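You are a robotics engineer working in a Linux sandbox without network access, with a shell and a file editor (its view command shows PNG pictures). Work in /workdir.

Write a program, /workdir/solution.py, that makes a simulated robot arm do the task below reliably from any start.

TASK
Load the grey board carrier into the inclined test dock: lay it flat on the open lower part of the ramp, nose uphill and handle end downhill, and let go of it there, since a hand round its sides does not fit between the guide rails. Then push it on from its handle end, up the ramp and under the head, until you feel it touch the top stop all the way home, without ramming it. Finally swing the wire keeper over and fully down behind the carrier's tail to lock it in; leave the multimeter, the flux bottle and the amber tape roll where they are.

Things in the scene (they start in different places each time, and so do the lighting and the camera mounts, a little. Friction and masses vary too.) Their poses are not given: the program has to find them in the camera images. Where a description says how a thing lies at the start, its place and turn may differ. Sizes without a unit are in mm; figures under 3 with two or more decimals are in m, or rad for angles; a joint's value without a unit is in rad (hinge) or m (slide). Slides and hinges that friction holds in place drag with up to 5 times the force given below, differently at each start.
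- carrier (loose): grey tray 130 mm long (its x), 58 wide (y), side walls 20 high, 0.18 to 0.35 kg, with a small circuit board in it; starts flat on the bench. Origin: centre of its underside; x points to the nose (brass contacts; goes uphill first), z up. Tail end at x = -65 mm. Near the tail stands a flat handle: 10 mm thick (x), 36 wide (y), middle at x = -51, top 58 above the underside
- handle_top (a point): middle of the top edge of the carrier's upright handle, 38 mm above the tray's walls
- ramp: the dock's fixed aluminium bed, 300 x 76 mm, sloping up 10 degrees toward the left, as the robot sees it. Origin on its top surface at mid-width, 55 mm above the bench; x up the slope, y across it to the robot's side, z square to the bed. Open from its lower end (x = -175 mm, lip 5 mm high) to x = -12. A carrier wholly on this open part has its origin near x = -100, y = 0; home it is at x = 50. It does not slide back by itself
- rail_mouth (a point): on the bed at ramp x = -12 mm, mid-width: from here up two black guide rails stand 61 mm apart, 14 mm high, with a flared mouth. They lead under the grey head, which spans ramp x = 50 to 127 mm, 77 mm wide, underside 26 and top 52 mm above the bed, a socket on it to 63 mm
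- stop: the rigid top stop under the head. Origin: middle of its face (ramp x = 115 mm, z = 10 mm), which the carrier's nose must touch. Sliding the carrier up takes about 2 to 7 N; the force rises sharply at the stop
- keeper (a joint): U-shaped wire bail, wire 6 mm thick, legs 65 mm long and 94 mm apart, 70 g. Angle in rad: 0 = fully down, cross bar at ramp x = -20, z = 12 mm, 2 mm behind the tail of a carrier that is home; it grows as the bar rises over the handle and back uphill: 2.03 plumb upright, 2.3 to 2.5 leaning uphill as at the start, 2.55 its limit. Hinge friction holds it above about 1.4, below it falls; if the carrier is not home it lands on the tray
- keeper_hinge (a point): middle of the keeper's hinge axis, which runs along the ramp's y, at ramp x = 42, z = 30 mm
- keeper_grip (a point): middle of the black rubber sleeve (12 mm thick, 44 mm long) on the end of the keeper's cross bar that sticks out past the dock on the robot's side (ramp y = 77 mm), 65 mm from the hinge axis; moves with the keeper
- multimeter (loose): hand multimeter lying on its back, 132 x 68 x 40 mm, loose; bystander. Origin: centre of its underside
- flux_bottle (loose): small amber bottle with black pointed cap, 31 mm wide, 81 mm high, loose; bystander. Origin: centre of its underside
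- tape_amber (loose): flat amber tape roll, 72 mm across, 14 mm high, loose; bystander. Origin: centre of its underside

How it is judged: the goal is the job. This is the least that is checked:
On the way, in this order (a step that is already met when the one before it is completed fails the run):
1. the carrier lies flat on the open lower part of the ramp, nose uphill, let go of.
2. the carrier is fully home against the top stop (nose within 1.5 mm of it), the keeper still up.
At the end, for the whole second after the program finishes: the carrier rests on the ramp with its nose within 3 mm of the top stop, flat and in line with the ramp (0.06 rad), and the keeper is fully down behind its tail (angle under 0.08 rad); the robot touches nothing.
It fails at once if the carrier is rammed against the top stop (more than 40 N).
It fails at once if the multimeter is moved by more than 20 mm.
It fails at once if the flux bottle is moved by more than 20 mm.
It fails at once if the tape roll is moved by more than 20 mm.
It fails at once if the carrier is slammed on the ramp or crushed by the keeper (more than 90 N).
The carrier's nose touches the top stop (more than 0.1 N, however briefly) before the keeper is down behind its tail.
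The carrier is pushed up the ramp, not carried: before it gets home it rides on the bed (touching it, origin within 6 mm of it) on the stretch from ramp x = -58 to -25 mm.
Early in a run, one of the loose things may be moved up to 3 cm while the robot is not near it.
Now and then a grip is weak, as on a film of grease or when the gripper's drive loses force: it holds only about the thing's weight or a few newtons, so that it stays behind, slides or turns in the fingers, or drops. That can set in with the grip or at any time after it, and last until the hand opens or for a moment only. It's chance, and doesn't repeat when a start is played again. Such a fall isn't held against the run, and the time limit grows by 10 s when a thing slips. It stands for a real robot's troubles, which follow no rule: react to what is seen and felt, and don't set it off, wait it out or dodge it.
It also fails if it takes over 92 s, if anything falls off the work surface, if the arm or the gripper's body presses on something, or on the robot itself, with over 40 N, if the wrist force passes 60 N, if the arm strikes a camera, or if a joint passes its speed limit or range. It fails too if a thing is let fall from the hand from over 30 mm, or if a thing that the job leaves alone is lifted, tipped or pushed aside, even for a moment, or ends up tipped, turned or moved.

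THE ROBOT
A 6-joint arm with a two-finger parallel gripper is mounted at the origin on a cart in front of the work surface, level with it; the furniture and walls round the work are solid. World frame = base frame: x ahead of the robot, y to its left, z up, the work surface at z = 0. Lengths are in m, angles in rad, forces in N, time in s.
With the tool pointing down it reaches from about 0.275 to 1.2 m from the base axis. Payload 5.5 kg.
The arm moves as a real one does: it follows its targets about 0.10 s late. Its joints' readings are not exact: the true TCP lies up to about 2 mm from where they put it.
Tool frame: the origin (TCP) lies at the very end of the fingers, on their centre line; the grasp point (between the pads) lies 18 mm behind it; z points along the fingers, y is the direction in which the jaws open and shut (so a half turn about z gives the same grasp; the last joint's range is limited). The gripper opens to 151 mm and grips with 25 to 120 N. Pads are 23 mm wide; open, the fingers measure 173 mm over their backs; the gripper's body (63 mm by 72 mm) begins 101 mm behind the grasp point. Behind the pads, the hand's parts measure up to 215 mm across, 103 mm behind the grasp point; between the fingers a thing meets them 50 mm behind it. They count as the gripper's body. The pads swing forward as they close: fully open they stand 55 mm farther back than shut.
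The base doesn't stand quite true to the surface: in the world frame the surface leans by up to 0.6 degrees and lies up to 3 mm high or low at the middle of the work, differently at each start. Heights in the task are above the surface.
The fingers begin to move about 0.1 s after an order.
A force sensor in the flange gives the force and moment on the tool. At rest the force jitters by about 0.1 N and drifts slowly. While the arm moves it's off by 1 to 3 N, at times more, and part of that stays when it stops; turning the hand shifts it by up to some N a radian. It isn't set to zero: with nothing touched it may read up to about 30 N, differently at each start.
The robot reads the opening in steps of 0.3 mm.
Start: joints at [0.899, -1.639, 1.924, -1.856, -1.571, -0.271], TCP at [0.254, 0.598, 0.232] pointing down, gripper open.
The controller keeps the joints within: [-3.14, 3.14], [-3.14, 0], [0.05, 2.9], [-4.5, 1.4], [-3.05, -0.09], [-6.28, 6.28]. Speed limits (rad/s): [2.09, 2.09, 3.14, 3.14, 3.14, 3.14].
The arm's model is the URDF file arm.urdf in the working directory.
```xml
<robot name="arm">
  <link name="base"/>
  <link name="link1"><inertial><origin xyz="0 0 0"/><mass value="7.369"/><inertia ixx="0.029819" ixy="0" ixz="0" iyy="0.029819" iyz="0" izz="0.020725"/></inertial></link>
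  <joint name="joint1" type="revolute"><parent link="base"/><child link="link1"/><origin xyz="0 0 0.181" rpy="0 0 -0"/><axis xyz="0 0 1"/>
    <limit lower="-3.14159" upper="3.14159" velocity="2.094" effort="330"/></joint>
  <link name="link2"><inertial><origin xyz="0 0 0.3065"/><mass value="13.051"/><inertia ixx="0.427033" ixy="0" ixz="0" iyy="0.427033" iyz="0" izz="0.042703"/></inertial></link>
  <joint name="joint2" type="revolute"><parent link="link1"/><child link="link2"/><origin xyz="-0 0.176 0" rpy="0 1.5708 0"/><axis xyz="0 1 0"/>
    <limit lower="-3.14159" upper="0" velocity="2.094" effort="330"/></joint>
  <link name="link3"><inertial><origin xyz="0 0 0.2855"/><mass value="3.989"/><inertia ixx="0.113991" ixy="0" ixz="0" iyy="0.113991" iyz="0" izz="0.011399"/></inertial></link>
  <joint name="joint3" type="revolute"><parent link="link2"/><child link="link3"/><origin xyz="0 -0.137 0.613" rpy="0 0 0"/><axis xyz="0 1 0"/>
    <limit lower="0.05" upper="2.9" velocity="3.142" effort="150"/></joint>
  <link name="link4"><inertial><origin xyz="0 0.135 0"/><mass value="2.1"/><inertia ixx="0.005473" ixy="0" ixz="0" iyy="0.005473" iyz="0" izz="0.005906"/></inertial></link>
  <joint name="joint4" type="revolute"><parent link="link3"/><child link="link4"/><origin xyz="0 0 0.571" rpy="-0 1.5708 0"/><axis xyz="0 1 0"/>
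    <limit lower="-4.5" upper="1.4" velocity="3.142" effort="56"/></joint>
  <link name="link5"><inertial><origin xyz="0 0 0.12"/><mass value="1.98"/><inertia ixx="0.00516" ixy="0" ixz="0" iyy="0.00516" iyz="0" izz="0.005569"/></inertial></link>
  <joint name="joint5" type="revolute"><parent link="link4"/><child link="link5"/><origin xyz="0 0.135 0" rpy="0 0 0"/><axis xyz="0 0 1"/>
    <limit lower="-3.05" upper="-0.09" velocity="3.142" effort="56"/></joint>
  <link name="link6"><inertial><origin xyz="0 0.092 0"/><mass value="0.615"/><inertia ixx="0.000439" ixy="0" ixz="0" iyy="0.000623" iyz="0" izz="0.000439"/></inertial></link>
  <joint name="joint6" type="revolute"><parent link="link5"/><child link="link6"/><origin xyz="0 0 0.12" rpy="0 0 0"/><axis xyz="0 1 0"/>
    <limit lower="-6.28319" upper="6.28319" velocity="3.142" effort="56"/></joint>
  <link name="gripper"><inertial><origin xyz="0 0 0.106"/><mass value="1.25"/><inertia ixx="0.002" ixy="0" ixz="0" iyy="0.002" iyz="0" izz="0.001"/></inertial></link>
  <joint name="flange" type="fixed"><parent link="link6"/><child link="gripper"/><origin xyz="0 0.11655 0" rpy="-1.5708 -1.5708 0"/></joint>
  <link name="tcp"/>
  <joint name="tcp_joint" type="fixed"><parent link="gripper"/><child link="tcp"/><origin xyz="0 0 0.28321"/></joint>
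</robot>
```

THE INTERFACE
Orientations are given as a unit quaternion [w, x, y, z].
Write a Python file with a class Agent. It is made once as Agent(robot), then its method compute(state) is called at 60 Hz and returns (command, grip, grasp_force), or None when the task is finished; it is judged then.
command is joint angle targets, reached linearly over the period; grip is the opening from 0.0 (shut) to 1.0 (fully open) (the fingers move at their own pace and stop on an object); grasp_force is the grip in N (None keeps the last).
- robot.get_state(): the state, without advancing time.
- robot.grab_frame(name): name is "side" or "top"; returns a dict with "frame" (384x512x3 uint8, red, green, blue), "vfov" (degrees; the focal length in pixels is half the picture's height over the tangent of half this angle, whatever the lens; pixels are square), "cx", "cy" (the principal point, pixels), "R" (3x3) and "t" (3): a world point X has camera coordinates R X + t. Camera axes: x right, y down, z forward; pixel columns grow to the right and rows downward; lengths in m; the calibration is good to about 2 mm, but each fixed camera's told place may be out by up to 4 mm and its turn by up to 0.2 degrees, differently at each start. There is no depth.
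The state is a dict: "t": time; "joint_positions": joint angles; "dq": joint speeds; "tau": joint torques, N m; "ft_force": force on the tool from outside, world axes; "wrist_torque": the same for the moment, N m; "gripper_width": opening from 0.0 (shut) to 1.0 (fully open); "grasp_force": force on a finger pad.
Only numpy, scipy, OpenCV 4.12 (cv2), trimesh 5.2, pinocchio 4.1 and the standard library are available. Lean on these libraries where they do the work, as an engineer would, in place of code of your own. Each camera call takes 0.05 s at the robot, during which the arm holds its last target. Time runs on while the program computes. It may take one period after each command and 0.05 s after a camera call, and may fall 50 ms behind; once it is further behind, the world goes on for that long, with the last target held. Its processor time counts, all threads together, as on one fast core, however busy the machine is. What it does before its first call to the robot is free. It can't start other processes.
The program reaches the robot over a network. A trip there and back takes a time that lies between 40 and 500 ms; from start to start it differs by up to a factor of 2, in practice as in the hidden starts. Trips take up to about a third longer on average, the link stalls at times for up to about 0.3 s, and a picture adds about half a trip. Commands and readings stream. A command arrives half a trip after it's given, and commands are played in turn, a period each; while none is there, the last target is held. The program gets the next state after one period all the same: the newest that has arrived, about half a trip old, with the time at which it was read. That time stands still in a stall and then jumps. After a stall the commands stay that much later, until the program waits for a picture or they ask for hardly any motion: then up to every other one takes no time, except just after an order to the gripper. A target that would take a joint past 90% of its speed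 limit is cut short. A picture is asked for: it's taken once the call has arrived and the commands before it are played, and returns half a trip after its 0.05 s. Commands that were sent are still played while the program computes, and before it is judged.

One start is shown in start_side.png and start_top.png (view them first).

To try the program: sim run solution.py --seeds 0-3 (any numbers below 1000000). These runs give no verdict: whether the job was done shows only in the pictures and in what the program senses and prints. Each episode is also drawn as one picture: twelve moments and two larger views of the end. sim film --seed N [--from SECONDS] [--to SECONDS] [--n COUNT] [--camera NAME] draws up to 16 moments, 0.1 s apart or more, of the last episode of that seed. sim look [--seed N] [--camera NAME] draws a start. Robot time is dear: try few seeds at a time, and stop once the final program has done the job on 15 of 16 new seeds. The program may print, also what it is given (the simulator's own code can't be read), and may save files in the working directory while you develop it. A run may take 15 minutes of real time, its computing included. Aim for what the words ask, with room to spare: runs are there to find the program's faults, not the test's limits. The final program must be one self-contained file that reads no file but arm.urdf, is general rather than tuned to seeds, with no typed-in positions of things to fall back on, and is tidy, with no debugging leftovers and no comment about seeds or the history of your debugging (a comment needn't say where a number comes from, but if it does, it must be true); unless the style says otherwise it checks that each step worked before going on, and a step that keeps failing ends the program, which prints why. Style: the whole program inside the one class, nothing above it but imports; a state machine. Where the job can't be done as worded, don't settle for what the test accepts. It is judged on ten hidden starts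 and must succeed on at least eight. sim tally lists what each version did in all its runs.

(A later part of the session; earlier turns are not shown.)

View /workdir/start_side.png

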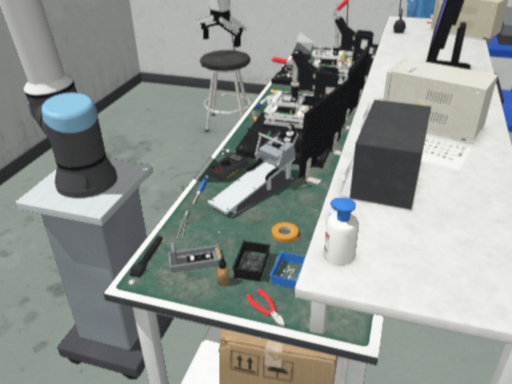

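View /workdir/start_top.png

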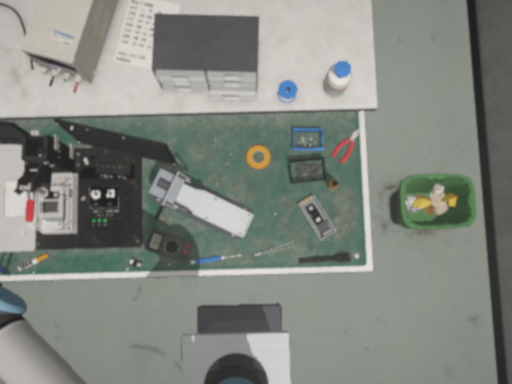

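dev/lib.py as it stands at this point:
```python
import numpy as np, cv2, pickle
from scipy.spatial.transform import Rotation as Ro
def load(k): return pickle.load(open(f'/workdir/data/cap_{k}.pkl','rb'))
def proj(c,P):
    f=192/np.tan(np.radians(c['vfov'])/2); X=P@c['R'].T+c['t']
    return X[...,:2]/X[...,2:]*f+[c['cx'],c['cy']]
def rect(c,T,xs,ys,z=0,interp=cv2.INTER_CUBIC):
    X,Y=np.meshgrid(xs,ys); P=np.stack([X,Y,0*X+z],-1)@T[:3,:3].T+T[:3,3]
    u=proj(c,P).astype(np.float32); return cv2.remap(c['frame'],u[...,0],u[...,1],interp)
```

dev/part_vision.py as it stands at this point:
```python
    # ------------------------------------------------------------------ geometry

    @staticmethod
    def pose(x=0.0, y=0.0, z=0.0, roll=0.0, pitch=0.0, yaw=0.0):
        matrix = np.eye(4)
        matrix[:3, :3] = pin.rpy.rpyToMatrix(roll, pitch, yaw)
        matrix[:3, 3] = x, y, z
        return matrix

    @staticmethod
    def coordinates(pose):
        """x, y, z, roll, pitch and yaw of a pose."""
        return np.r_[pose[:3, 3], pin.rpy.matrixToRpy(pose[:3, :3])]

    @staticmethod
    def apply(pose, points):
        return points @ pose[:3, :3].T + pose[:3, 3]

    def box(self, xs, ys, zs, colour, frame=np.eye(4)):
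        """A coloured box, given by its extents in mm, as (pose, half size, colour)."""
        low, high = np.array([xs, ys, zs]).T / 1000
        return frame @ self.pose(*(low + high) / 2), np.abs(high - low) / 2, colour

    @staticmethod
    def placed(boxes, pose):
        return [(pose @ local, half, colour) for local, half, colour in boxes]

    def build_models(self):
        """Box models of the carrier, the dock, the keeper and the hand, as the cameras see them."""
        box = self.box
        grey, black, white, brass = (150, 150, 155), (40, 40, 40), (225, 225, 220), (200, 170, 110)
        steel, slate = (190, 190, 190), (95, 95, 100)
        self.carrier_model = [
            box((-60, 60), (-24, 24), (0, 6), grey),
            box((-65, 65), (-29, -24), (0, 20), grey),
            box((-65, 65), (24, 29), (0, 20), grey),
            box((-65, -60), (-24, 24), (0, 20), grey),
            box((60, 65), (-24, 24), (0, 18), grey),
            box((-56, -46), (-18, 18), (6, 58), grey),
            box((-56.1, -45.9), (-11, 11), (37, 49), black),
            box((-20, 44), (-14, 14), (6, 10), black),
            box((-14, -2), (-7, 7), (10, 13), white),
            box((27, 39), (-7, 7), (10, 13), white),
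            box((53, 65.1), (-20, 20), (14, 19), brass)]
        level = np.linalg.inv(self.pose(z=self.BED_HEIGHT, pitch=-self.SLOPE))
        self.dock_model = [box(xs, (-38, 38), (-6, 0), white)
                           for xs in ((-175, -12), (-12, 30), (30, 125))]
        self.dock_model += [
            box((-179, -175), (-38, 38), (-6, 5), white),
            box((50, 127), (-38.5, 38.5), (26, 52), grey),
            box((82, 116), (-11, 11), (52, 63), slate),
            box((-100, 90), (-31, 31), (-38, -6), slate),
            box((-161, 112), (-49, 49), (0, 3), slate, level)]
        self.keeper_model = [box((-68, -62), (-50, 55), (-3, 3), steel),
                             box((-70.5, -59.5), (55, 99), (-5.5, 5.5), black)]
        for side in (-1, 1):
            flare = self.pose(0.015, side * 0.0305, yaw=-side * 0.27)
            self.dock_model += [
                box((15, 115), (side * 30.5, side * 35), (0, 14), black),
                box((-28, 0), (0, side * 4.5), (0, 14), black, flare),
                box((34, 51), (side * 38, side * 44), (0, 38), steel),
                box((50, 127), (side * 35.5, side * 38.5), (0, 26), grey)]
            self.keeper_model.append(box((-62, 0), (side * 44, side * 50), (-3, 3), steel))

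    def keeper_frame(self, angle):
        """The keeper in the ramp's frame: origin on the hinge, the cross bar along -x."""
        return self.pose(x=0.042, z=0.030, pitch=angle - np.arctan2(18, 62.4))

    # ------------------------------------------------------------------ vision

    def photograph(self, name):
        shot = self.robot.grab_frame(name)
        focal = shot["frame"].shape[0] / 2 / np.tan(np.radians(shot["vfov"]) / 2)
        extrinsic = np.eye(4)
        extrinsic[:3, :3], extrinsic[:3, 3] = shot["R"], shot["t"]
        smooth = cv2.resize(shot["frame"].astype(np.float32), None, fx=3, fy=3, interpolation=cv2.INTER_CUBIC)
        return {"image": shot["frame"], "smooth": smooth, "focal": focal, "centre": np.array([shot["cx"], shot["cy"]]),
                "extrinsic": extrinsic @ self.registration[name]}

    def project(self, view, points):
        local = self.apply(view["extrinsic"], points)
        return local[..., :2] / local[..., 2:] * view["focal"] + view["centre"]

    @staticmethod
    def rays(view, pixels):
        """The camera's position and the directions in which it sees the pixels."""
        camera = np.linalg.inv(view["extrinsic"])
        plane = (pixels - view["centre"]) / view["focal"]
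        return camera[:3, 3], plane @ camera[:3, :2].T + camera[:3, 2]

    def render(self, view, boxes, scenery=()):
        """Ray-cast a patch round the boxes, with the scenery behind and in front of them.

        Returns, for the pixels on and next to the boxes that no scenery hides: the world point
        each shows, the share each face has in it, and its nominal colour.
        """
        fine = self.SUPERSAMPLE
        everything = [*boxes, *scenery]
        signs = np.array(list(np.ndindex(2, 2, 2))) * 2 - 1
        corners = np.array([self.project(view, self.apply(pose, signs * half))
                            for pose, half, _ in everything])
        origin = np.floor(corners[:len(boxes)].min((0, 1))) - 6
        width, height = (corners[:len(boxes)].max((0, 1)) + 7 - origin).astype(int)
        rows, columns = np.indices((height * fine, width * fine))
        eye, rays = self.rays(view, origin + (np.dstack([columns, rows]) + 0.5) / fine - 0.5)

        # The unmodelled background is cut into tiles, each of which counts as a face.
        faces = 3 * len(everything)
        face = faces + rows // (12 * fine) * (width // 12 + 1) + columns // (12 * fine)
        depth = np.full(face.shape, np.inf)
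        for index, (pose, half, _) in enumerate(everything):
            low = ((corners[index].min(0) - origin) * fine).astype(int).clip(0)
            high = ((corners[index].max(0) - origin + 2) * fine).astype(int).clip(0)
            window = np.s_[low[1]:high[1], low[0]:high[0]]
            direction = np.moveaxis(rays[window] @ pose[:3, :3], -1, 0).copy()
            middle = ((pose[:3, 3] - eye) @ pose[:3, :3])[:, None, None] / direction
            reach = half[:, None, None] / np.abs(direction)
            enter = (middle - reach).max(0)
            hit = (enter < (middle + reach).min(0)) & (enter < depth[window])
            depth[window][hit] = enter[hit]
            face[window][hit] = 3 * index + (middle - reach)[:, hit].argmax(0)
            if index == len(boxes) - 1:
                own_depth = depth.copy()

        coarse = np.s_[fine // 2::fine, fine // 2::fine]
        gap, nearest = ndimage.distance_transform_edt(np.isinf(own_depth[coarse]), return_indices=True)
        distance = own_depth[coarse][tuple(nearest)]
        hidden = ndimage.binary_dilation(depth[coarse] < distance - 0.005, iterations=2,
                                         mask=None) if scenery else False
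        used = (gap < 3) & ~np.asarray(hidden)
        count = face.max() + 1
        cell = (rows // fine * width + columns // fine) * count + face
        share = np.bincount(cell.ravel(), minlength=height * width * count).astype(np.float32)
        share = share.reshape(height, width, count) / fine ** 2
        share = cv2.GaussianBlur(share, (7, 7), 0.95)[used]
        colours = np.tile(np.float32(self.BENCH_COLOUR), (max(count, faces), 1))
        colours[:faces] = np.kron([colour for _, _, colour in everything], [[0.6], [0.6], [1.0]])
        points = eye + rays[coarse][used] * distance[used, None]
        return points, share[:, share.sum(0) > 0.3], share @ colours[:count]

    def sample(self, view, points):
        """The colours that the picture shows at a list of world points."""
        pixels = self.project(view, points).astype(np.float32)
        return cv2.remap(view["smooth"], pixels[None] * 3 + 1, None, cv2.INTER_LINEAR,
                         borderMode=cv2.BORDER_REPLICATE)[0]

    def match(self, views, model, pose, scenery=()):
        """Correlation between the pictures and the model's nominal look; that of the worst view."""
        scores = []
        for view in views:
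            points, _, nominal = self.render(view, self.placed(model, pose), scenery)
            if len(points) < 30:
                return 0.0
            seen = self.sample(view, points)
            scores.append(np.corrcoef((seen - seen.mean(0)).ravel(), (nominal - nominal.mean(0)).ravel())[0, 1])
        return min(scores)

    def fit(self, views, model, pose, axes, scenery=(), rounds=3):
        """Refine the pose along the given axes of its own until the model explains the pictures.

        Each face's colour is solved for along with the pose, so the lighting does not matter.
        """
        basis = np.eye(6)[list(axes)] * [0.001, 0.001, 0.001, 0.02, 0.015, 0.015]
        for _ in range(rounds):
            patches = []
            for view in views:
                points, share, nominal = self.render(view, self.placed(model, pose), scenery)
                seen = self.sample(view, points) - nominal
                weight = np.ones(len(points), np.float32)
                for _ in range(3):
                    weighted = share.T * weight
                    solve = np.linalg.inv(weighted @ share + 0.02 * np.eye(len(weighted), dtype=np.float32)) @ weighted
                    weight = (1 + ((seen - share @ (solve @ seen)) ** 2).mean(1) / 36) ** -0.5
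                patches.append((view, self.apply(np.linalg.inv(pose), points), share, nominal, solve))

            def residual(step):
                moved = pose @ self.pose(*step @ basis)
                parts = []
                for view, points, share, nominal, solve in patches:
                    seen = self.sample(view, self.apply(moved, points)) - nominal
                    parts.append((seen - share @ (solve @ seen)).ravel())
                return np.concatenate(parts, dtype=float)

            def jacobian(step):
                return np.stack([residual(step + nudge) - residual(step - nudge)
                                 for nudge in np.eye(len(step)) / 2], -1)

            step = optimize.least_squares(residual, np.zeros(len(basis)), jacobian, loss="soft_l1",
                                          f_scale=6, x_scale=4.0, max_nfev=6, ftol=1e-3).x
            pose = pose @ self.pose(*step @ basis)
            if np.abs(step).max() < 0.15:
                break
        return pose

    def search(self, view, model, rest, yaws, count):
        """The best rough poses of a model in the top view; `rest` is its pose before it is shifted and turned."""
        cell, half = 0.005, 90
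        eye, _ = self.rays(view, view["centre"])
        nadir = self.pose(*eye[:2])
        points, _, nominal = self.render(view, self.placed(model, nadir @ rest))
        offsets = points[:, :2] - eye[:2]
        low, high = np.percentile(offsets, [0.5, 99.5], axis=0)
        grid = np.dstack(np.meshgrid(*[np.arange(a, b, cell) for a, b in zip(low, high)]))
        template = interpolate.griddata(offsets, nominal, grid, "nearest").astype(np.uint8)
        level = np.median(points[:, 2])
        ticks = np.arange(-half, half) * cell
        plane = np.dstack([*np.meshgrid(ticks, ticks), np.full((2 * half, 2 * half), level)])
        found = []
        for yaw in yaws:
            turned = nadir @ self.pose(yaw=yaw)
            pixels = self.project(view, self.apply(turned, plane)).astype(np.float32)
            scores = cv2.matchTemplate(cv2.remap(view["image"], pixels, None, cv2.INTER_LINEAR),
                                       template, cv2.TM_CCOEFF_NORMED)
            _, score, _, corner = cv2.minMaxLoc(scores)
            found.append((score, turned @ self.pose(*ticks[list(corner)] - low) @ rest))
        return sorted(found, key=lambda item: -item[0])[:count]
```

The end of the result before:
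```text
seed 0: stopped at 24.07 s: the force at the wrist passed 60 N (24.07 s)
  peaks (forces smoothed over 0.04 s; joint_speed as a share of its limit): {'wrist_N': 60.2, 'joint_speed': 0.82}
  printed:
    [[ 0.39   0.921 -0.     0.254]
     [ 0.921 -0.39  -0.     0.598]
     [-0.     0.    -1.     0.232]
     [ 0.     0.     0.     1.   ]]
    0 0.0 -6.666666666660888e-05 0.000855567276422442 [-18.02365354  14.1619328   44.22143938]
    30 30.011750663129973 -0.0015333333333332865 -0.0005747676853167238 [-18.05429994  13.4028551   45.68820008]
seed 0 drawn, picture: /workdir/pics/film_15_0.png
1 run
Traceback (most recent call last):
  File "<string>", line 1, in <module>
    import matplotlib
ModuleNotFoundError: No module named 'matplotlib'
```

```bash
cd /workdir/dev; python -c "
from lib import *
d=pickle.load(open('../data/hand30.pkl','rb'))
cv2.imwrite('/tmp/a.png',np.hstack([cv2.resize(d['side']['frame'][60:300,120:320],None,fx=4,fy=4,interpolation=cv2.INTER_CUBIC),cv2.resize(d['top']['frame'][100:340,200:420],None,fx=4,fy=4,interpolation=cv2.INTER_CUBIC)])[...,::-1])"
```

View /tmp/a.png

View /workdir/pics/film_15_0.png

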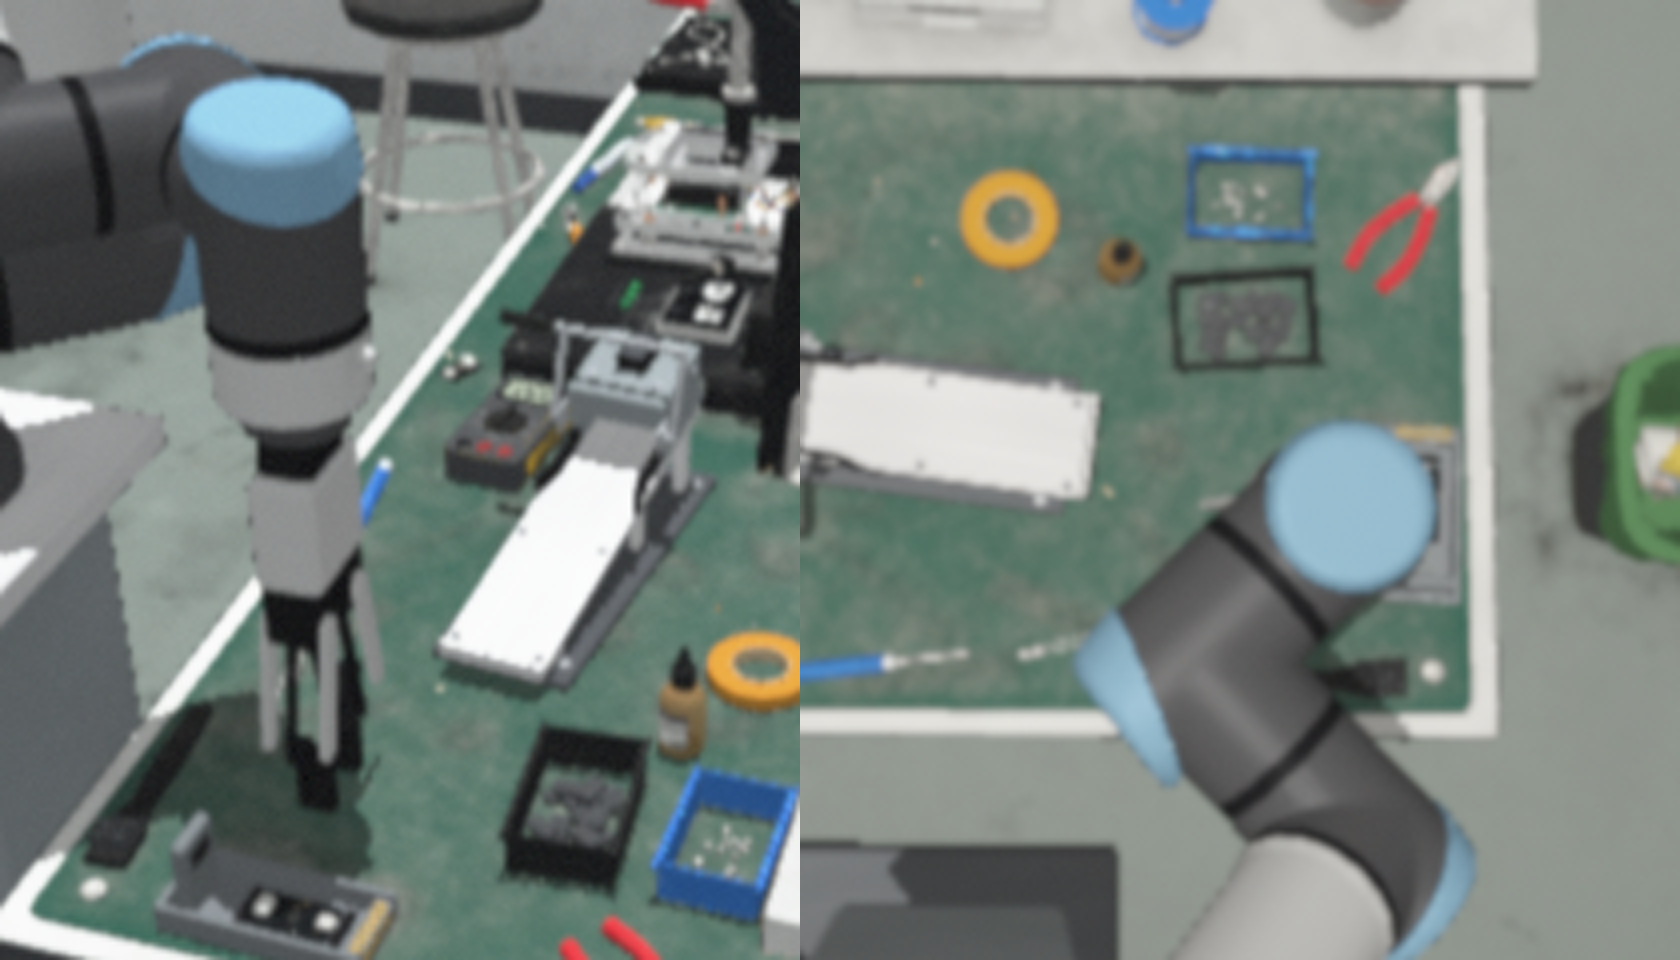

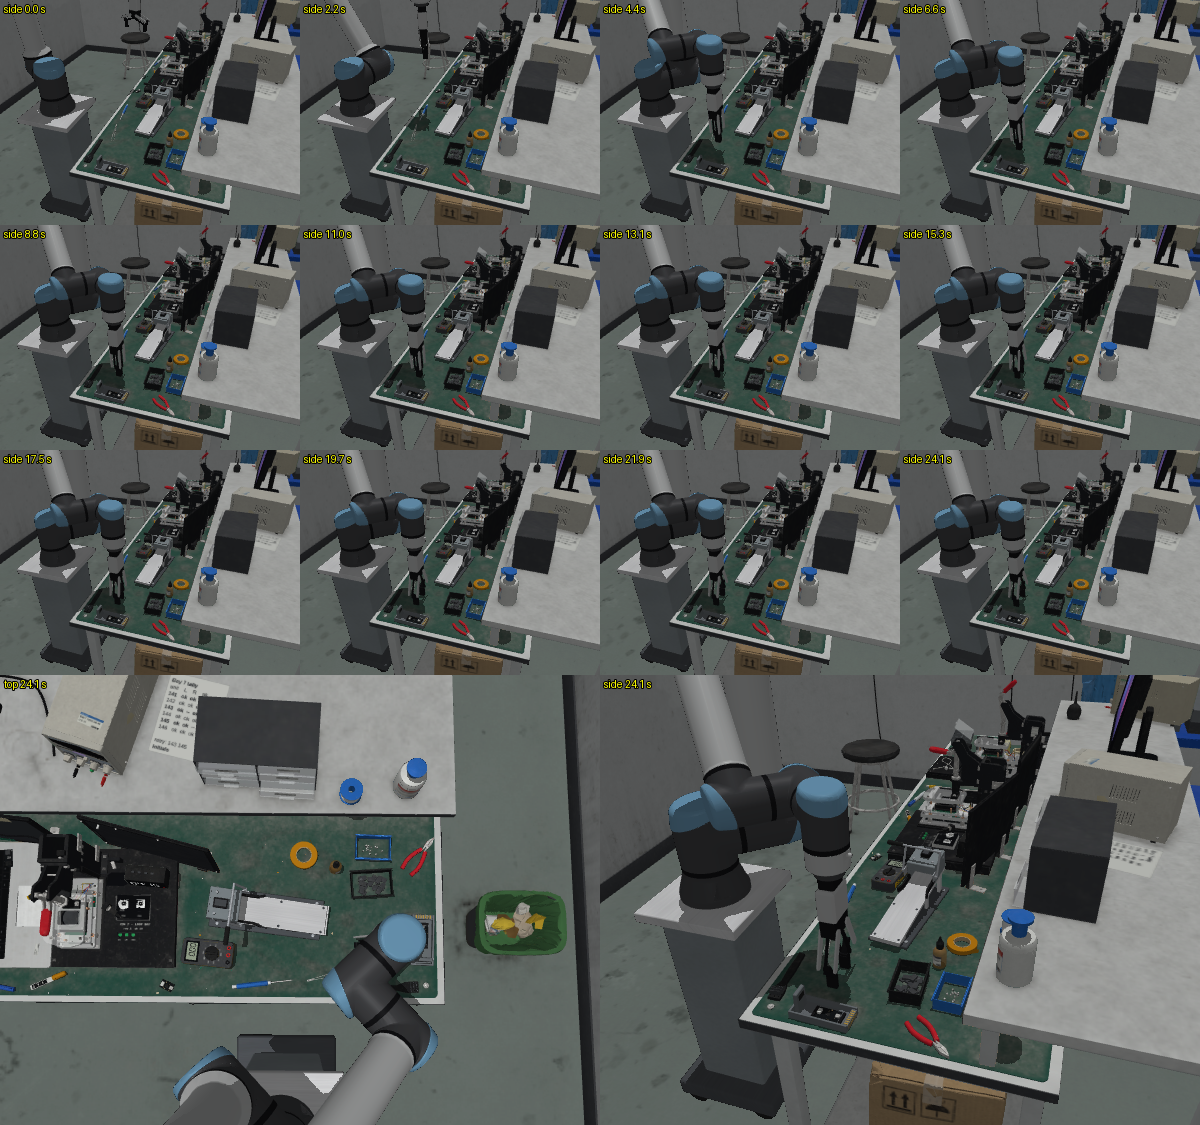

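```bash
cd /workdir; cat > solution.py <<'E'
import cv2
import numpy as np
import pinocchio as pin
from scipy import interpolate, ndimage, optimize


class Agent:
    """Lays the carrier on the dock's ramp, pushes it home and swings the keeper down behind it.

    A state machine: each state is a generator method that yields once a control period and
    returns the next state. Poses are 4x4 matrices in the world as the top camera sees it. The
    side camera is registered to that on the dock, and the arm's offset from it is learnt from
    touches and from pictures of the gripped carrier.
    """

    DT = 1 / 60
    MAX_RETRIES = 3             # per state

    # The dock and the carrier, in their own frames.
    SLOPE = np.radians(10)
    BED_HEIGHT = 0.055
    LAY_X = -0.096
    HOME_X = 0.050
    TAIL_X = -0.065
    CARRIER_WIDTH = 0.058
    KEEPER_RADIUS = 0.065
    KEEPER_DROOP = np.arctan2(18, 62.4)     # of its legs below the bed's slope when fully down
    SLEEVE_Y = 0.081

    # The hand.
    FULL_OPENING = 0.151
    FINGER_LINK = 0.080         # the pads swing on an arc of this radius
    PAD_HALF_WIDTH = 0.0115
    GRIP_FORCE = 45.0
    GRASP_OPENING = 0.086
    GRIP_X = -0.003             # along the carrier
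    GRIP_Z = 0.004              # fingertips above the carrier's underside
    PUSH_OPENING = 0.036
    PUSH_Z = 0.010
    CAGE_DEPTH = 0.015          # the keeper's sleeve rides this far behind the fingertips

    # The arm is stiff and answers late, so when it feels for something rigid it creeps,
    # and its target never runs more than CREEP_LEAD ahead of where it was last seen.
    CREEP_SPEED = 0.0025
    CREEP_LEAD = 0.0006
    TOUCH_FORCE = 4.0
    JAM_FORCE = 16.0
    PARK = (0.33, 0.26, 0.25)   # the hand hides nothing of the work from here

    SUPERSAMPLE = 3
    BENCH_COLOUR = (90, 125, 105)
    GOOD_MATCH = 0.6

    def __init__(self, robot):
        self.robot = robot
        self.arm = pin.buildModelFromUrdf("arm.urdf")
        self.arm_data = self.arm.createData()
        self.tcp_frame = self.arm.getFrameId("tcp")
        self.build_models()
        self.registration = {"top": np.eye(4), "side": np.eye(4)}
        self.offset = np.zeros(3)                       # arm's coordinates minus the camera's
        self.offset_covariance = np.eye(2) * 0.004 ** 2
        self.height_known = False
        self.ramp = self.carrier = self.held = None
        self.keeper_angle = 2.4
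        self.bystander_points = None
        self.reading = self.joints = None
        self.opening = self.FULL_OPENING
        self.state = self.survey
        self.activity = self.state()
        self.retries = {}

    def compute(self, state):
        self.reading = state
        if self.joints is None:
            self.joints = np.array(state["joint_positions"], float)
        while self.state is not None:
            try:
                next(self.activity)
                return self.joints.copy(), self.opening / self.FULL_OPENING, self.GRIP_FORCE
            except StopIteration as finished:
                self.state = finished.value
                self.activity = self.state and self.state()
        return None

    def retry(self, reason, state):
        """The state to go on with after a failed step; None if that step keeps failing."""
        step = self.state.__name__
        self.retries[step] = self.retries.get(step, 0) + 1
        if self.retries[step] > self.MAX_RETRIES:
            print(f"Giving up in '{step}': {reason}.")
            return None
        print(f"{self.reading['t']:.1f} s, '{step}': {reason}; going to '{state.__name__}'.")
        return state

    # ------------------------------------------------------------------ states

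    def survey(self):
        """Find the dock and the carrier with both cameras."""
        yield from self.settle()
        top, side = self.photograph("top"), self.photograph("side")
        if self.ramp is None and not self.locate_dock(top, side):
            return self.retry("the dock is not to be seen", self.survey)
        if not self.locate_carrier(top, side):
            return self.retry("the carrier is not to be seen lying upright", self.survey)
        self.locate_bystanders(top)
        return self.approach

    def park(self):
        """Take the hand up and out of the cameras' way."""
        yield from self.rise_to(0.2)
        yield from self.move(self.pose(*self.PARK, roll=np.pi, yaw=self.coordinates(self.target())[5]), 0.33)
        return self.survey

    def approach(self):
        """Hover over the carrier and make sure that it still lies where it was seen."""
        hover = self.pose(z=0.075) @ self.grip_pose(self.carrier)
        if np.linalg.norm((hover - self.target())[:2, 3]) > 0.05:
            yield from self.move(self.pose(z=0.2 - hover[2, 3]) @ hover, 0.33)
        self.opening = self.GRASP_OPENING
        yield from self.move(hover, 0.2)
        seen = yield from self.look_at_carrier(self.carrier, (0, 1, 5))
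        if seen is None or not self.within(self.carrier, seen, 0.006, 0.06):
            return self.retry("the carrier has moved", self.park)
        return self.grasp

    def grasp(self):
        """Put the fingers down beside the carrier and grip it by its sides."""
        sink = self.setback(self.GRASP_OPENING)
        if self.height_known:
            yield from self.move(self.grip_pose(self.carrier, 0.022 - sink), 0.1)
            down = self.GRIP_Z - self.setback(self.CARRIER_WIDTH) - (0.022 - sink)
            if (yield from self.feel(-self.carrier[:3, 2], -down, brisk=-down)):
                yield from self.rise_to(0.1)
                return self.retry("something is in the fingers' way", self.park)
        else:
            yield from self.move(self.grip_pose(self.carrier, 0.007 - sink), 0.1)
            if not (yield from self.feel(-self.carrier[:3, 2], 0.017)):
                return self.retry("the bench is not where it was seen", self.park)
            self.offset[2] += (self.target() - self.grip_pose(self.carrier, -sink))[2, 3]
            self.height_known = True
            yield from self.move(self.grip_pose(self.carrier), 0.05)
        yield from self.set_opening(0.0)
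        seen = yield from self.look_at_carrier(self.carrier, (0, 1, 5))
        if seen is None or not self.holding():
            yield from self.set_opening(self.GRASP_OPENING)
            return self.retry("the fingers did not close on the carrier's sides", self.park)
        self.learn_grip(seen)
        return self.carry

    def carry(self):
        """Lift the carrier no higher than needed and bring it over the open part of the ramp."""
        goal = self.ramp @ self.pose(self.LAY_X, z=0.016)
        height = max(goal[2, 3], self.carrier[2, 3] + 0.01)
        route = [self.pose(z=height - end[2, 3]) @ end for end in (self.carrier, goal)]
        if self.passes_bystander(*route):
            route = [self.pose(z=0.1 - height) @ end for end in route]
        for waypoint, speed in (route[0], 0.08), (route[1], 0.14), (goal, 0.08):
            if not (yield from self.move(waypoint @ self.held, speed, self.holding)):
                yield from self.rise_to(self.target()[2, 3] + 0.05)
                return self.retry("the carrier slipped out", self.approach if waypoint is route[0] else self.park)
        return self.lay

    def lay(self):
        """Set the carrier down on the bed by feel, centre it between the rails and let go."""
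        expected = self.target() @ np.linalg.inv(self.held)
        seen = yield from self.look_at_carrier(expected, (0, 1, 4, 5))
        firm = seen is not None and self.within(expected, seen, 0.014, 0.05)
        if not self.holding():
            return self.retry("the carrier slipped out", self.park)
        if not (yield from self.feel(-self.ramp[:3, 2], 0.023, 0.012 if firm else 0.0, self.holding)):
            if self.holding():
                return self.retry("the bed is not where it was seen", self.carry)
            return self.retry("the carrier slipped out", self.park)
        x, y, gap = self.on_ramp(self.target() @ np.linalg.inv(self.held))[:3]
        seen = yield from self.look_at_carrier(self.ramp @ self.pose(x, y), (0, 1, 5))
        if firm and seen is not None and abs(gap) < 0.005:
            self.offset += gap * self.ramp[:3, 2]
            self.learn_grip(seen)
            goal = self.ramp @ self.pose(self.LAY_X)
            for waypoint, lift in (seen, 0.003), (goal, 0.003), (goal, 0.0006):
                yield from self.move(waypoint @ self.pose(z=lift) @ self.held, 0.03)
            yield from self.settle()
        self.carrier = self.ramp @ self.pose(*self.on_ramp(self.target() @ np.linalg.inv(self.held))[:2])
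        yield from self.set_opening(0.074)
        return self.check_laid

    def check_laid(self):
        """With the hand clear, see that the carrier lies flat on the open part, in line with the rails."""
        yield from self.move(self.ramp @ self.pose(self.LAY_X, z=0.075, roll=np.pi), 0.12)
        seen = yield from self.look_at_carrier(self.carrier, (0, 1, 5))
        if seen is None:
            return self.retry("the carrier does not lie flat on the ramp", self.park)
        self.carrier = seen
        x, y, _, _, _, yaw = self.on_ramp(seen)
        if not (-0.108 < x < -0.080 and abs(y) < 0.003 and abs(yaw) < 0.04):
            return self.retry("the carrier lies out of line", self.approach)
        return self.push

    def push(self):
        """Push on the tail with both fingers, a little apart, until the stop is felt."""
        x, y = self.on_ramp(self.carrier)[:2]
        behind = self.TAIL_X - self.PAD_HALF_WIDTH
        start = x + behind - 0.011
        self.opening = self.PUSH_OPENING
        for z in 0.075, self.PUSH_Z - self.setback(self.PUSH_OPENING):
            yield from self.move(self.ramp @ self.pose(start, y, z, roll=np.pi), 0.12)
        run = self.HOME_X + behind - start
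        touched = yield from self.feel(self.ramp[:3, 0], run + 0.008, run - 0.007, yielding=True)
        miss = self.on_ramp(self.target())[0] - behind - self.HOME_X
        self.carrier = self.ramp @ self.pose(self.HOME_X + miss)
        self.stop_miss = miss if touched and miss > -0.0065 else None
        yield from self.move(self.target() @ self.pose(-0.008), 0.04)
        yield from self.move(self.target() @ self.pose(z=-0.115), 0.15)
        return self.check_home

    def check_home(self):
        """See that what was felt was the stop."""
        guess = self.carrier if self.stop_miss is None else self.ramp @ self.pose(self.HOME_X)
        seen = yield from self.look_at_carrier(guess, (0, 1))
        if seen is None:
            print("Giving up in 'check_home': the carrier is not to be seen on the ramp after the push.")
            return None
        if self.stop_miss is None or self.on_ramp(seen)[0] < self.HOME_X - 0.0035:
            self.carrier = seen
            return self.retry("the carrier is not home", self.push)
        self.offset += self.stop_miss * self.ramp[:3, 0]
        self.carrier = self.ramp @ self.pose(self.HOME_X)
        return self.swing

    def swing(self):
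        """Cage the keeper's sleeve loosely between the fingers and lead it over and down.

        A squeezed sleeve would make the stiff arm fight the hinge; a caged one finds its own path.
        """
        start = self.keeper_angle
        self.opening = 0.036
        yield from self.move(self.cage_pose(start) @ self.pose(z=-0.045), 0.15)
        yield from self.move(self.cage_pose(start), 0.06)
        yield from self.settle()
        bias = self.reading["ft_force"]
        end = self.KEEPER_DROOP
        for share in self.ramp_up(1.0 + 1.5 * (start - end)):
            angle = start + share * (end - start)
            self.aim(self.cage_pose(angle))
            self.opening = np.interp(angle, [end, 0.75], [0.036, 0.022])
            yield
            if np.linalg.norm(self.reading["ft_force"] - bias) > self.JAM_FORCE:
                self.aim(self.sensed())
                break
        yield from self.set_opening(0.046)
        yield from self.move(self.target() @ self.pose(z=-0.05), 0.08)
        return self.check_keeper

    def check_keeper(self):
        """See where the keeper has come to rest."""
        yield from self.move(self.ramp @ self.pose(0.0, 0.12, 0.15, roll=np.pi, yaw=-np.pi / 2), 0.15)
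        yield from self.settle()
        if not self.locate_keeper([self.photograph("side")], np.arange(0, 2.56, 0.1)):
            return self.retry("the keeper is not to be seen", self.check_keeper)
        if self.keeper_angle > 1.1:
            return self.retry("the keeper is still up", self.swing)
        return self.press

    def press(self):
        """Press the sleeve with shut fingers until the keeper is felt to be fully down."""
        self.opening = 0.0
        x = self.sleeve(0.15)[0]
        top = self.sleeve(max(self.keeper_angle, 0.0))[2] + 0.006
        bottom = self.sleeve(0.0)[2] + 0.006
        for z in top + 0.04, top + 0.004:
            yield from self.move(self.ramp @ self.pose(x, self.SLEEVE_Y, z, roll=np.pi, yaw=-np.pi / 2), 0.12)
        touched = yield from self.feel(-self.ramp[:3, 2], top - bottom + 0.008)
        excess = self.on_ramp(self.target())[2] - bottom
        yield from self.move(self.target() @ self.pose(z=-0.06), 0.1)
        if not touched or excess > 0.0035:
            return self.retry("the keeper was not felt to be fully down", self.check_keeper)
        yield from self.settle()
        print(f"Done at {self.reading['t']:.1f} s: the carrier is home and the keeper is down.")
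        return None

    # ------------------------------------------------------------------ the hand and the work

    def setback(self, opening):
        """How far behind the TCP the fingertips stand at an opening."""
        return self.FINGER_LINK - np.sqrt(self.FINGER_LINK ** 2 - (opening / 2) ** 2)

    def width(self):
        return self.reading["gripper_width"] * self.FULL_OPENING

    def holding(self):
        return abs(self.width() - self.CARRIER_WIDTH) < 0.004

    def grip_pose(self, carrier, height=None):
        """The TCP's pose for gripping the carrier, or at a given height over its underside."""
        if height is None:
            height = self.GRIP_Z - self.setback(self.CARRIER_WIDTH)
        return carrier @ self.pose(self.GRIP_X, z=height, roll=np.pi)

    def learn_grip(self, carrier):
        """A gripped carrier is centred on the TCP, so any gap seen between them is the arm's offset."""
        across = carrier[:2, 1]
        gap = across @ (self.target() - carrier)[:2, 3]
        spread = self.offset_covariance @ across
        gain = spread / (across @ spread + 0.001 ** 2)
        self.offset[:2] += gain * gap
        self.offset_covariance += np.eye(2) * 0.001 ** 2 - np.outer(gain, spread)
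        self.carrier = carrier
        self.held = np.linalg.inv(carrier) @ self.target()

    def sleeve(self, angle):
        """Where the fingers meet the keeper's sleeve, in the ramp's frame."""
        return self.apply(self.keeper_frame(angle), np.array([-self.KEEPER_RADIUS, self.SLEEVE_Y, 0.0]))

    def cage_pose(self, angle):
        """The TCP's pose round the sleeve, the hand leaning with the keeper's legs as far as is safe."""
        lean = np.interp(angle, [0.9, 2.55], np.radians([35, -22]))
        return (self.ramp @ self.pose(*self.sleeve(angle), pitch=-lean)
                @ self.pose(z=-self.CAGE_DEPTH, roll=np.pi, yaw=-np.pi / 2))

    def passes_bystander(self, start, end):
        """Whether the carrier and the fingers would come near a tall bystander between two poses."""
        for share in np.linspace(0, 1, 12):
            local = self.apply(np.linalg.inv(self.between(start, end, share)), self.bystander_points)
            if (np.abs(local[:, :2]) < (0.095, 0.08)).all(1).any():
                return True
        return False

    # ------------------------------------------------------------------ motion

    def forward(self, joints):
        pin.framesForwardKinematics(self.arm, self.arm_data, np.asarray(joints, float))
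        return self.pose(*-self.offset) @ self.arm_data.oMf[self.tcp_frame].homogeneous

    def target(self):
        return self.forward(self.joints)

    def sensed(self):
        return self.forward(self.reading["joint_positions"])

    def aim(self, pose):
        """Set the joint targets for a TCP pose near the present one."""
        for _ in range(3):
            error = pin.log6(pin.SE3(np.linalg.inv(self.target()) @ pose)).vector
            jacobian = pin.computeFrameJacobian(self.arm, self.arm_data, self.joints, self.tcp_frame)
            self.joints = self.joints + np.linalg.lstsq(jacobian, error, rcond=1e-3)[0]

    def ramp_up(self, duration):
        """One value a period, going smoothly from 0 to 1."""
        return (1 - np.cos(np.linspace(0, np.pi, int(duration / self.DT) + 2)[1:])) / 2

    def move(self, goal, speed, condition=lambda: True):
        """Move straight to a pose at a mean speed; False if the condition failed on the way."""
        start = self.target()
        distance, turn = self.separation(start, goal)
        for share in self.ramp_up(max(distance / speed, turn / 1.1, 1.5 * np.sqrt(distance))):
            if not condition():
                return False
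            self.aim(self.between(start, goal, share))
            yield
        return True

    def rise_to(self, height):
        start = self.target()
        yield from self.move(self.pose(z=max(height - start[2, 3], 0.0)) @ start, 0.18)

    def settle(self):
        """Wait until the arm is seen to stand at its target."""
        for _ in range(90):
            yield
            if (self.separation(self.sensed(), self.target())[0] < 0.0003
                    and np.abs(self.reading["dq"]).max() < 0.01):
                return

    def set_opening(self, opening):
        """Order an opening and wait until the fingers have reached it or stopped on something."""
        self.opening = opening
        began = since = self.reading["t"]
        first = width = self.width()
        while abs(self.width() - opening) > 0.002 and self.reading["t"] - began < 2.0:
            yield
            if abs(self.width() - width) > 0.0005:
                width, since = self.width(), self.reading["t"]
            elif abs(width - first) > 0.002 and self.reading["t"] - since > 0.2:
                return

    def feel(self, direction, reach, brisk=0.0, condition=lambda: True, yielding=False):
        """Advance until something is touched and stay there; False if nothing is within reach.

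        The first `brisk` metres are expected to be clear. A yielding hand, for pushing, lets a steady
        drag pass and gives way to forces across its path.
        """
        yield from self.settle()
        start, origin = self.target(), self.sensed()[:3, 3]
        bias = self.reading["ft_force"]
        top_speed = 0.03 if yielding else 0.012
        travel, speed, drag, aside = 0.0, 0.0, 0.0, np.zeros(3)
        for _ in range(int(20 / self.DT)):
            force = self.reading["ft_force"] - bias
            resistance = -force @ direction
            done = (self.sensed()[:3, 3] - origin) @ direction
            creeping = done > brisk - self.CREEP_LEAD
            if resistance > (drag + self.TOUCH_FORCE if creeping or not yielding else self.JAM_FORCE):
                self.aim(self.pose(*aside + direction * (done - 0.0002)) @ start)
                return True
            if travel >= reach or not condition():
                break
            if yielding:
                drag += (resistance - drag) * self.DT / (3.0 if creeping else 0.3)
                across = force + resistance * direction
                aside += 0.0003 * self.DT * (across - np.clip(across, -3.0, 3.0))
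            speed = min(speed + 0.1 * self.DT, top_speed, max(self.CREEP_SPEED, 4 * (brisk - travel)))
            limit = max(min(brisk, done + 0.4 * top_speed), done + self.CREEP_LEAD)
            travel = max(travel, min(travel + speed * self.DT, limit))
            self.aim(self.pose(*aside + direction * travel) @ start)
            yield
        return False

    # ------------------------------------------------------------------ finding things

    def locate_dock(self, top, side):
        """Find the ramp and the keeper, and register the side camera to the top one."""
        slope = self.pose(z=self.BED_HEIGHT, pitch=-self.SLOPE)
        model = self.placed(self.dock_model, slope) + self.placed(self.keeper_model, slope @ self.keeper_frame(2.4))
        base = self.search(top, model, np.radians(np.arange(30, 151, 6)))[0]
        base = self.fit([top], model, base, (0, 1, 5))
        self.registration["side"] = self.fit([side], model, base, (0, 1)) @ np.linalg.inv(base)
        side["extrinsic"] = side["extrinsic"] @ self.registration["side"]
        base = self.fit([top, side], model, base, (0, 1, 2, 4, 5), rounds=2)
        if self.match([top, side], model, base) < self.GOOD_MATCH:
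            self.registration["side"] = np.eye(4)
            return False
        self.ramp = base @ slope
        self.locate_keeper([top, side], [2.3, 2.4, 2.5])
        return True

    def locate_keeper(self, views, angles):
        scenery = self.placed(self.dock_model, self.ramp)
        if self.joints is not None:
            scenery += self.hand_model()
        if self.carrier is not None:
            scenery += self.placed(self.carrier_model, self.carrier)
        angle = max(angles, key=lambda angle: self.match(
            views, self.keeper_model, self.ramp @ self.keeper_frame(angle), scenery))
        guess = self.ramp @ self.keeper_frame(angle)
        seen = self.fit(views, self.keeper_model, guess, (4,), scenery)
        self.keeper_angle = angle + self.coordinates(np.linalg.inv(guess) @ seen)[4]
        return self.match(views, self.keeper_model, seen, scenery) > 0.3

    def locate_carrier(self, top, side):
        """Find the carrier on the bench, on the ramp, or with one end on each."""
        dock = self.placed(self.dock_model, self.ramp)
        spot = self.search(top, self.carrier_model, np.radians(np.arange(0, 360, 10)))[0]
        # Its circuit board, which draws the search, looks much the same either way round.
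        guesses = [guess for flat in (spot, spot @ self.pose(0.024, yaw=np.pi))
                   for guess in self.resting_poses(top, flat)]
        fits = [self.fit([top, side], self.carrier_model, guess, range(6), dock, 4) for guess in guesses]
        scores = [self.match([top, side], self.carrier_model, pose, dock) for pose in fits]
        if max(scores) < self.GOOD_MATCH:
            return False
        self.carrier = fits[np.argmax(scores)]
        x, y, z, roll, pitch, yaw = self.coordinates(self.carrier)
        if max(abs(roll), abs(pitch)) < 0.04:
            self.carrier = self.fit([top, side], self.carrier_model, self.pose(x, y, z, yaw=yaw), (0, 1, 2, 5), dock)
        return True

    def resting_poses(self, top, flat):
        """The ways the carrier may lie if it looks from above like the given pose on the bench."""
        x, y, _, _, _, yaw = self.on_ramp(flat)
        if not (-0.25 < x < 0.06 and abs(y) < 0.1):
            return [flat]
        eye, _ = self.rays(top, top["centre"])
        bed = self.ramp @ self.pose(x, y, yaw=yaw)
        edge = max(bed[2, 3], 0.03)
        tilt = np.arcsin(edge / 0.13)
        poses = [flat, bed] + [flat @ self.pose(z=edge / 2, pitch=sign * tilt) for sign in (-1, 1)]
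        for pose in poses[1:]:
            pose[:2, 3] = flat[:2, 3] + (eye[:2] - flat[:2, 3]) * pose[2, 3] / eye[2]
        return poses

    def locate_bystanders(self, top):
        """Mark amber spots other than the carrier's brass: the tall flux bottle is one of them."""
        amber = cv2.inRange(cv2.cvtColor(top["image"], cv2.COLOR_RGB2HSV), (10, 100, 50), (26, 255, 255))
        rows, columns = np.nonzero(cv2.morphologyEx(amber, cv2.MORPH_OPEN, np.ones((3, 3), np.uint8)))
        eye, rays = self.rays(top, np.column_stack([columns, rows]))
        points = eye + rays * (0.04 - eye[2]) / rays[:, 2:]
        local = self.apply(np.linalg.inv(self.carrier), points)
        self.bystander_points = points[(np.abs(local[:, :2]) > (0.078, 0.038)).any(1)]

    def look_at_carrier(self, guess, axes):
        """The carrier's pose near a guess, from the side camera; None if it is not there."""
        yield from self.settle()
        views = [self.photograph("side")]
        scenery = self.placed(self.dock_model, self.ramp) + self.hand_model()
        seen = self.fit(views, self.carrier_model, guess, axes, scenery)
        return seen if self.match(views, self.carrier_model, seen, scenery) > self.GOOD_MATCH else None

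E
python - <<'E'
v=open('/workdir/dev/part_vision.py').read()
v=v.replace('''    def box(self''','''    def on_ramp(self, pose):
        return self.coordinates(np.linalg.inv(self.ramp) @ pose)

    @staticmethod
    def separation(first, second):
        """The distance and the angle between two poses."""
        return (np.linalg.norm(second[:3, 3] - first[:3, 3]),
                np.linalg.norm(pin.log3(first[:3, :3].T @ second[:3, :3])))

    def within(self, first, second, distance, angle):
        return np.all(np.less(self.separation(first, second), (distance, angle)))

    @staticmethod
    def between(start, end, share):
        pose = start + share * (end - start)
        pose[:3, :3] = start[:3, :3] @ pin.exp3(share * pin.log3(start[:3, :3].T @ end[:3, :3]))
        return pose

    # ------------------------------------------------------------------ models

    def box(self''')
v=v.replace("the dock, the keeper and the hand, as","the dock and the keeper, as").replace("np.arctan2(18, 62.4)","self.KEEPER_DROOP")
v=v.replace('''    def keeper_frame''','''    def hand_model(self):
        """Rough boxes round the hand as it stands, to tell what it hides."""
        half, tip = 500 * self.width(), -1000 * self.setback(self.width())
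        dark = (40, 40, 40)
        boxes = [self.box((-33, 33), (-45, 45), (-283, -105), dark)]
        for side in (-1, 1):
            boxes += [self.box((-12, 12), (side * half, side * (half + 12)), (tip - 45, tip), dark),
                      self.box((-25, 25), (side * half, side * (half + 28)), (-130, tip - 28), dark)]
        return self.placed(boxes, self.sensed())

    def keeper_frame''')
v=v.replace("axes, scenery=(), rounds=3","axes, scenery=(), rounds=8")
a=v.index('    def search');
v=v[:a]+'''    def search(self, view, model, yaws):
        """Rough poses on the bench of a model in the top view, one for each yaw, the best first."""
        cell, half = 0.005, 90
        eye, _ = self.rays(view, view["centre"])
        nadir = self.pose(*eye[:2])
        points, _, nominal, _ = self.render(view, self.placed(model, nadir))
        offsets = points[:, :2] - eye[:2]
        low, high = np.percentile(offsets, [2, 98], axis=0)
        grid = np.dstack(np.meshgrid(*[np.arange(a, b, cell) for a, b in zip(low, high)]))
        template = interpolate.griddata(offsets, nominal, grid, "nearest").astype(np.uint8)
        ticks = np.arange(-half, half) * cell
        plane = np.dstack([*np.meshgrid(ticks, ticks), np.full((2 * half, 2 * half), np.median(points[:, 2]))])
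        found = []
        for yaw in yaws:
            turned = nadir @ self.pose(yaw=yaw)
            pixels = self.project(view, self.apply(turned, plane)).astype(np.float32)
            scores = cv2.matchTemplate(cv2.remap(view["image"], pixels, None, cv2.INTER_LINEAR),
                                       template, cv2.TM_CCOEFF_NORMED)
            _, score, _, corner = cv2.minMaxLoc(scores)
            found.append((score, turned @ self.pose(*ticks[list(corner)] - low)))
        return [pose for _, pose in sorted(found, key=lambda item: -item[0])]
'''
v=v.replace('''        hidden = ndimage.binary_dilation(depth[coarse] < distance - 0.005, iterations=2,
                                         mask=None) if scenery else False
        used = (gap < 3) & ~np.asarray(hidden)''','''        in_front = (depth[coarse] < distance - 0.012) | ((gap == 0) & (depth[coarse] < distance))
        used = (gap < 3) & ~ndimage.binary_dilation(in_front, iterations=2)''')
v=v.replace("share @ colours[:count]\n","share @ colours[:count], gap[used] == 0\n")
v=v.replace("each shows, the share each face has in it, and its nominal colour.","each shows, the share each face has in it, its nominal colour, and whether it is on a box.")
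v=v.replace("points, share, nominal = self.render","points, share, nominal, _ = self.render")
v=v.replace('''            points, _, nominal = self.render(view, self.placed(model, pose), scenery)
            if len(points) < 30:
                return 0.0
            seen = self.sample(view, points)
''','''            points, _, nominal, inside = self.render(view, self.placed(model, pose), scenery)
            if inside.sum() < 30:
                return 0.0
            seen, nominal = self.sample(view, points[inside]), nominal[inside]
''')
open('/workdir/solution.py','a').write(v)
E
cat > dev/t3.py <<'E'
import sys; sys.path.insert(0,'/workdir'); sys.path.insert(0,'/workdir/dev')
from lib import load
import time, numpy as np
from solution import Agent
np.set_printoptions(precision=1,suppress=True,linewidth=200); U=np.r_[[1e3]*3,[57.3]*3]
class R:
    def grab_frame(s,n): return s.d[n][0]
class A(Agent):
    def match(s,v,m,*a):
        r=[Agent.match(s,[x],m,*a) for x in v]; s.ms.append('/'.join('%.2f'%x for x in r)); return min(r)
for k in range(14):
    r=R(); r.d=load(k); a=A(r); a.ms=[]; t0=time.process_time()
    for i in range(3): a.compute(r.d['st'])
    print(k,a.state.__name__,a.coordinates(a.ramp)*U,a.coordinates(a.carrier)*U,'%.2f'%a.keeper_angle,a.ms,a.passes_bystander(a.carrier,a.ramp@a.pose(a.LAY_X)),len(a.bystander_points),'%.1f'%(time.process_time()-t0))
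E
export OMP_NUM_THREADS=1 OPENBLAS_NUM_THREADS=1; python dev/t3.py
```

```text
0 approach [558.6  60.2  54.9   0.  -10.1  82.8] [ 488.5 -361.4   -4.4    0.     0.    -2.4] 2.35 ['0.92/0.92', '0.76/0.89', '0.81/0.92', '0.68/0.88', '0.80/0.92', '0.96/0.93', '0.81/0.69'] False 821 3.7
1 approach [520.1  97.8  54.9  -0.   -9.5  81.4] [ 469.4 -351.2    2.4    0.     0.   -16.2] 2.47 ['0.96/0.94', '0.79/0.41', '0.85/0.68', '0.87/0.86', '0.89/0.82', '0.89/0.90', '0.77/0.58'] False 854 2.8
2 approach [552.3  24.9  55.2   0.  -10.4  64.9] [ 495.4 -276.8   -2.6    0.     0.   -19.7] 2.36 ['0.85/0.91', '0.67/0.77', '0.74/0.90', '0.62/0.84', '0.72/0.87', '0.91/0.85', '0.83/0.52'] False 834 2.8
3 approach [562.8  -2.2  54.9   0.  -10.   71.4] [ 446.9 -307.4    0.     0.     0.   -17.4] 2.32 ['0.94/0.94', '0.76/0.90', '0.82/0.87', '0.69/0.76', '0.77/0.90', '0.92/0.91', '0.80/0.63'] False 805 2.7
4 approach [539.9  45.   55.1   0.  -10.4  60.8] [ 473.1 -225.7   -4.6    0.    -0.    27.2] 2.40 ['0.96/0.95', '0.72/0.70', '0.83/0.88', '0.70/0.81', '0.83/0.87', '0.91/0.89', '0.82/0.74'] False 835 2.6
5 approach [544.1  48.1  55.1   0.  -10.1  65. ] [ 486.5 -365.7   -3.     0.    -0.     9.2] 2.31 ['0.93/0.94', '0.73/0.84', '0.72/0.86', '0.51/0.71', '0.74/0.85', '0.85/0.77', '0.93/0.89'] False 835 2.5
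6 approach [563.2  22.2  54.8  -0.   -9.7  65.1] [ 500.1 -285.1   -0.5    0.    -0.    10.4] 2.40 ['0.94/0.95', '0.72/0.72', '0.77/0.89', '0.78/0.93', '0.77/0.90', '0.93/0.93', '0.82/0.79'] False 758 2.6
7 approach [547.1  55.8  55.    0.  -10.   68. ] [ 490.  -286.2   -2.7    0.    -0.    18. ] 2.42 ['0.95/0.93', '0.78/0.64', '0.81/0.83', '0.79/0.90', '0.80/0.87', '0.94/0.90', '0.84/0.77'] False 859 2.5
8 approach [547.  -16.3  55.1  -0.   -9.7  76.8] [ 512.1 -343.9    2.4    0.     0.    -8. ] 2.50 ['0.95/0.94', '0.79/0.56', '0.78/0.77', '0.84/0.92', '0.84/0.91', '0.90/0.91', '0.80/0.67'] False 851 2.6
9 approach [549.5  70.9  55.    0.   -9.8  76.7] [ 519.4 -328.4   -1.     0.    -0.    19.3] 2.35 ['0.94/0.94', '0.72/0.78', '0.79/0.89', '0.66/0.87', '0.77/0.86', '0.89/0.90', '0.80/0.74'] True 855 3.0
10 approach [532.5 115.   55.    0.  -10.1  61.4] [ 476.2 -321.9    0.9    0.    -0.     7.7] 2.37 ['0.89/0.87', '0.71/0.69', '0.76/0.88', '0.75/0.90', '0.74/0.85', '0.88/0.81', '0.85/0.66'] False 854 2.6
11 approach [588.9   6.1  55.    0.   -9.8  62.3] [ 475.3 -347.2   -3.2    0.    -0.    15.5] 2.50 ['0.96/0.94', '0.76/0.59', '0.83/0.77', '0.92/0.93', '0.92/0.93', '0.92/0.86', '0.83/0.71'] False 762 2.8
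12 approach [554.   14.6  54.9   0.   -9.9  70.6] [ 500.9 -262.5   -0.1    0.    -0.    31.3] 2.37 ['0.95/0.96', '0.79/0.80', '0.83/0.92', '0.72/0.87', '0.83/0.90', '0.91/0.91', '0.81/0.72'] False 813 2.7
13 approach [568.1 -13.   55.1   0.  -10.   67.9] [ 484.7 -360.5   -2.8    0.     0.   -13.8] 2.34 ['0.97/0.94', '0.83/0.90', '0.84/0.92', '0.76/0.83', '0.84/0.93', '0.92/0.92', '0.78/0.58'] False 783 2.8
```

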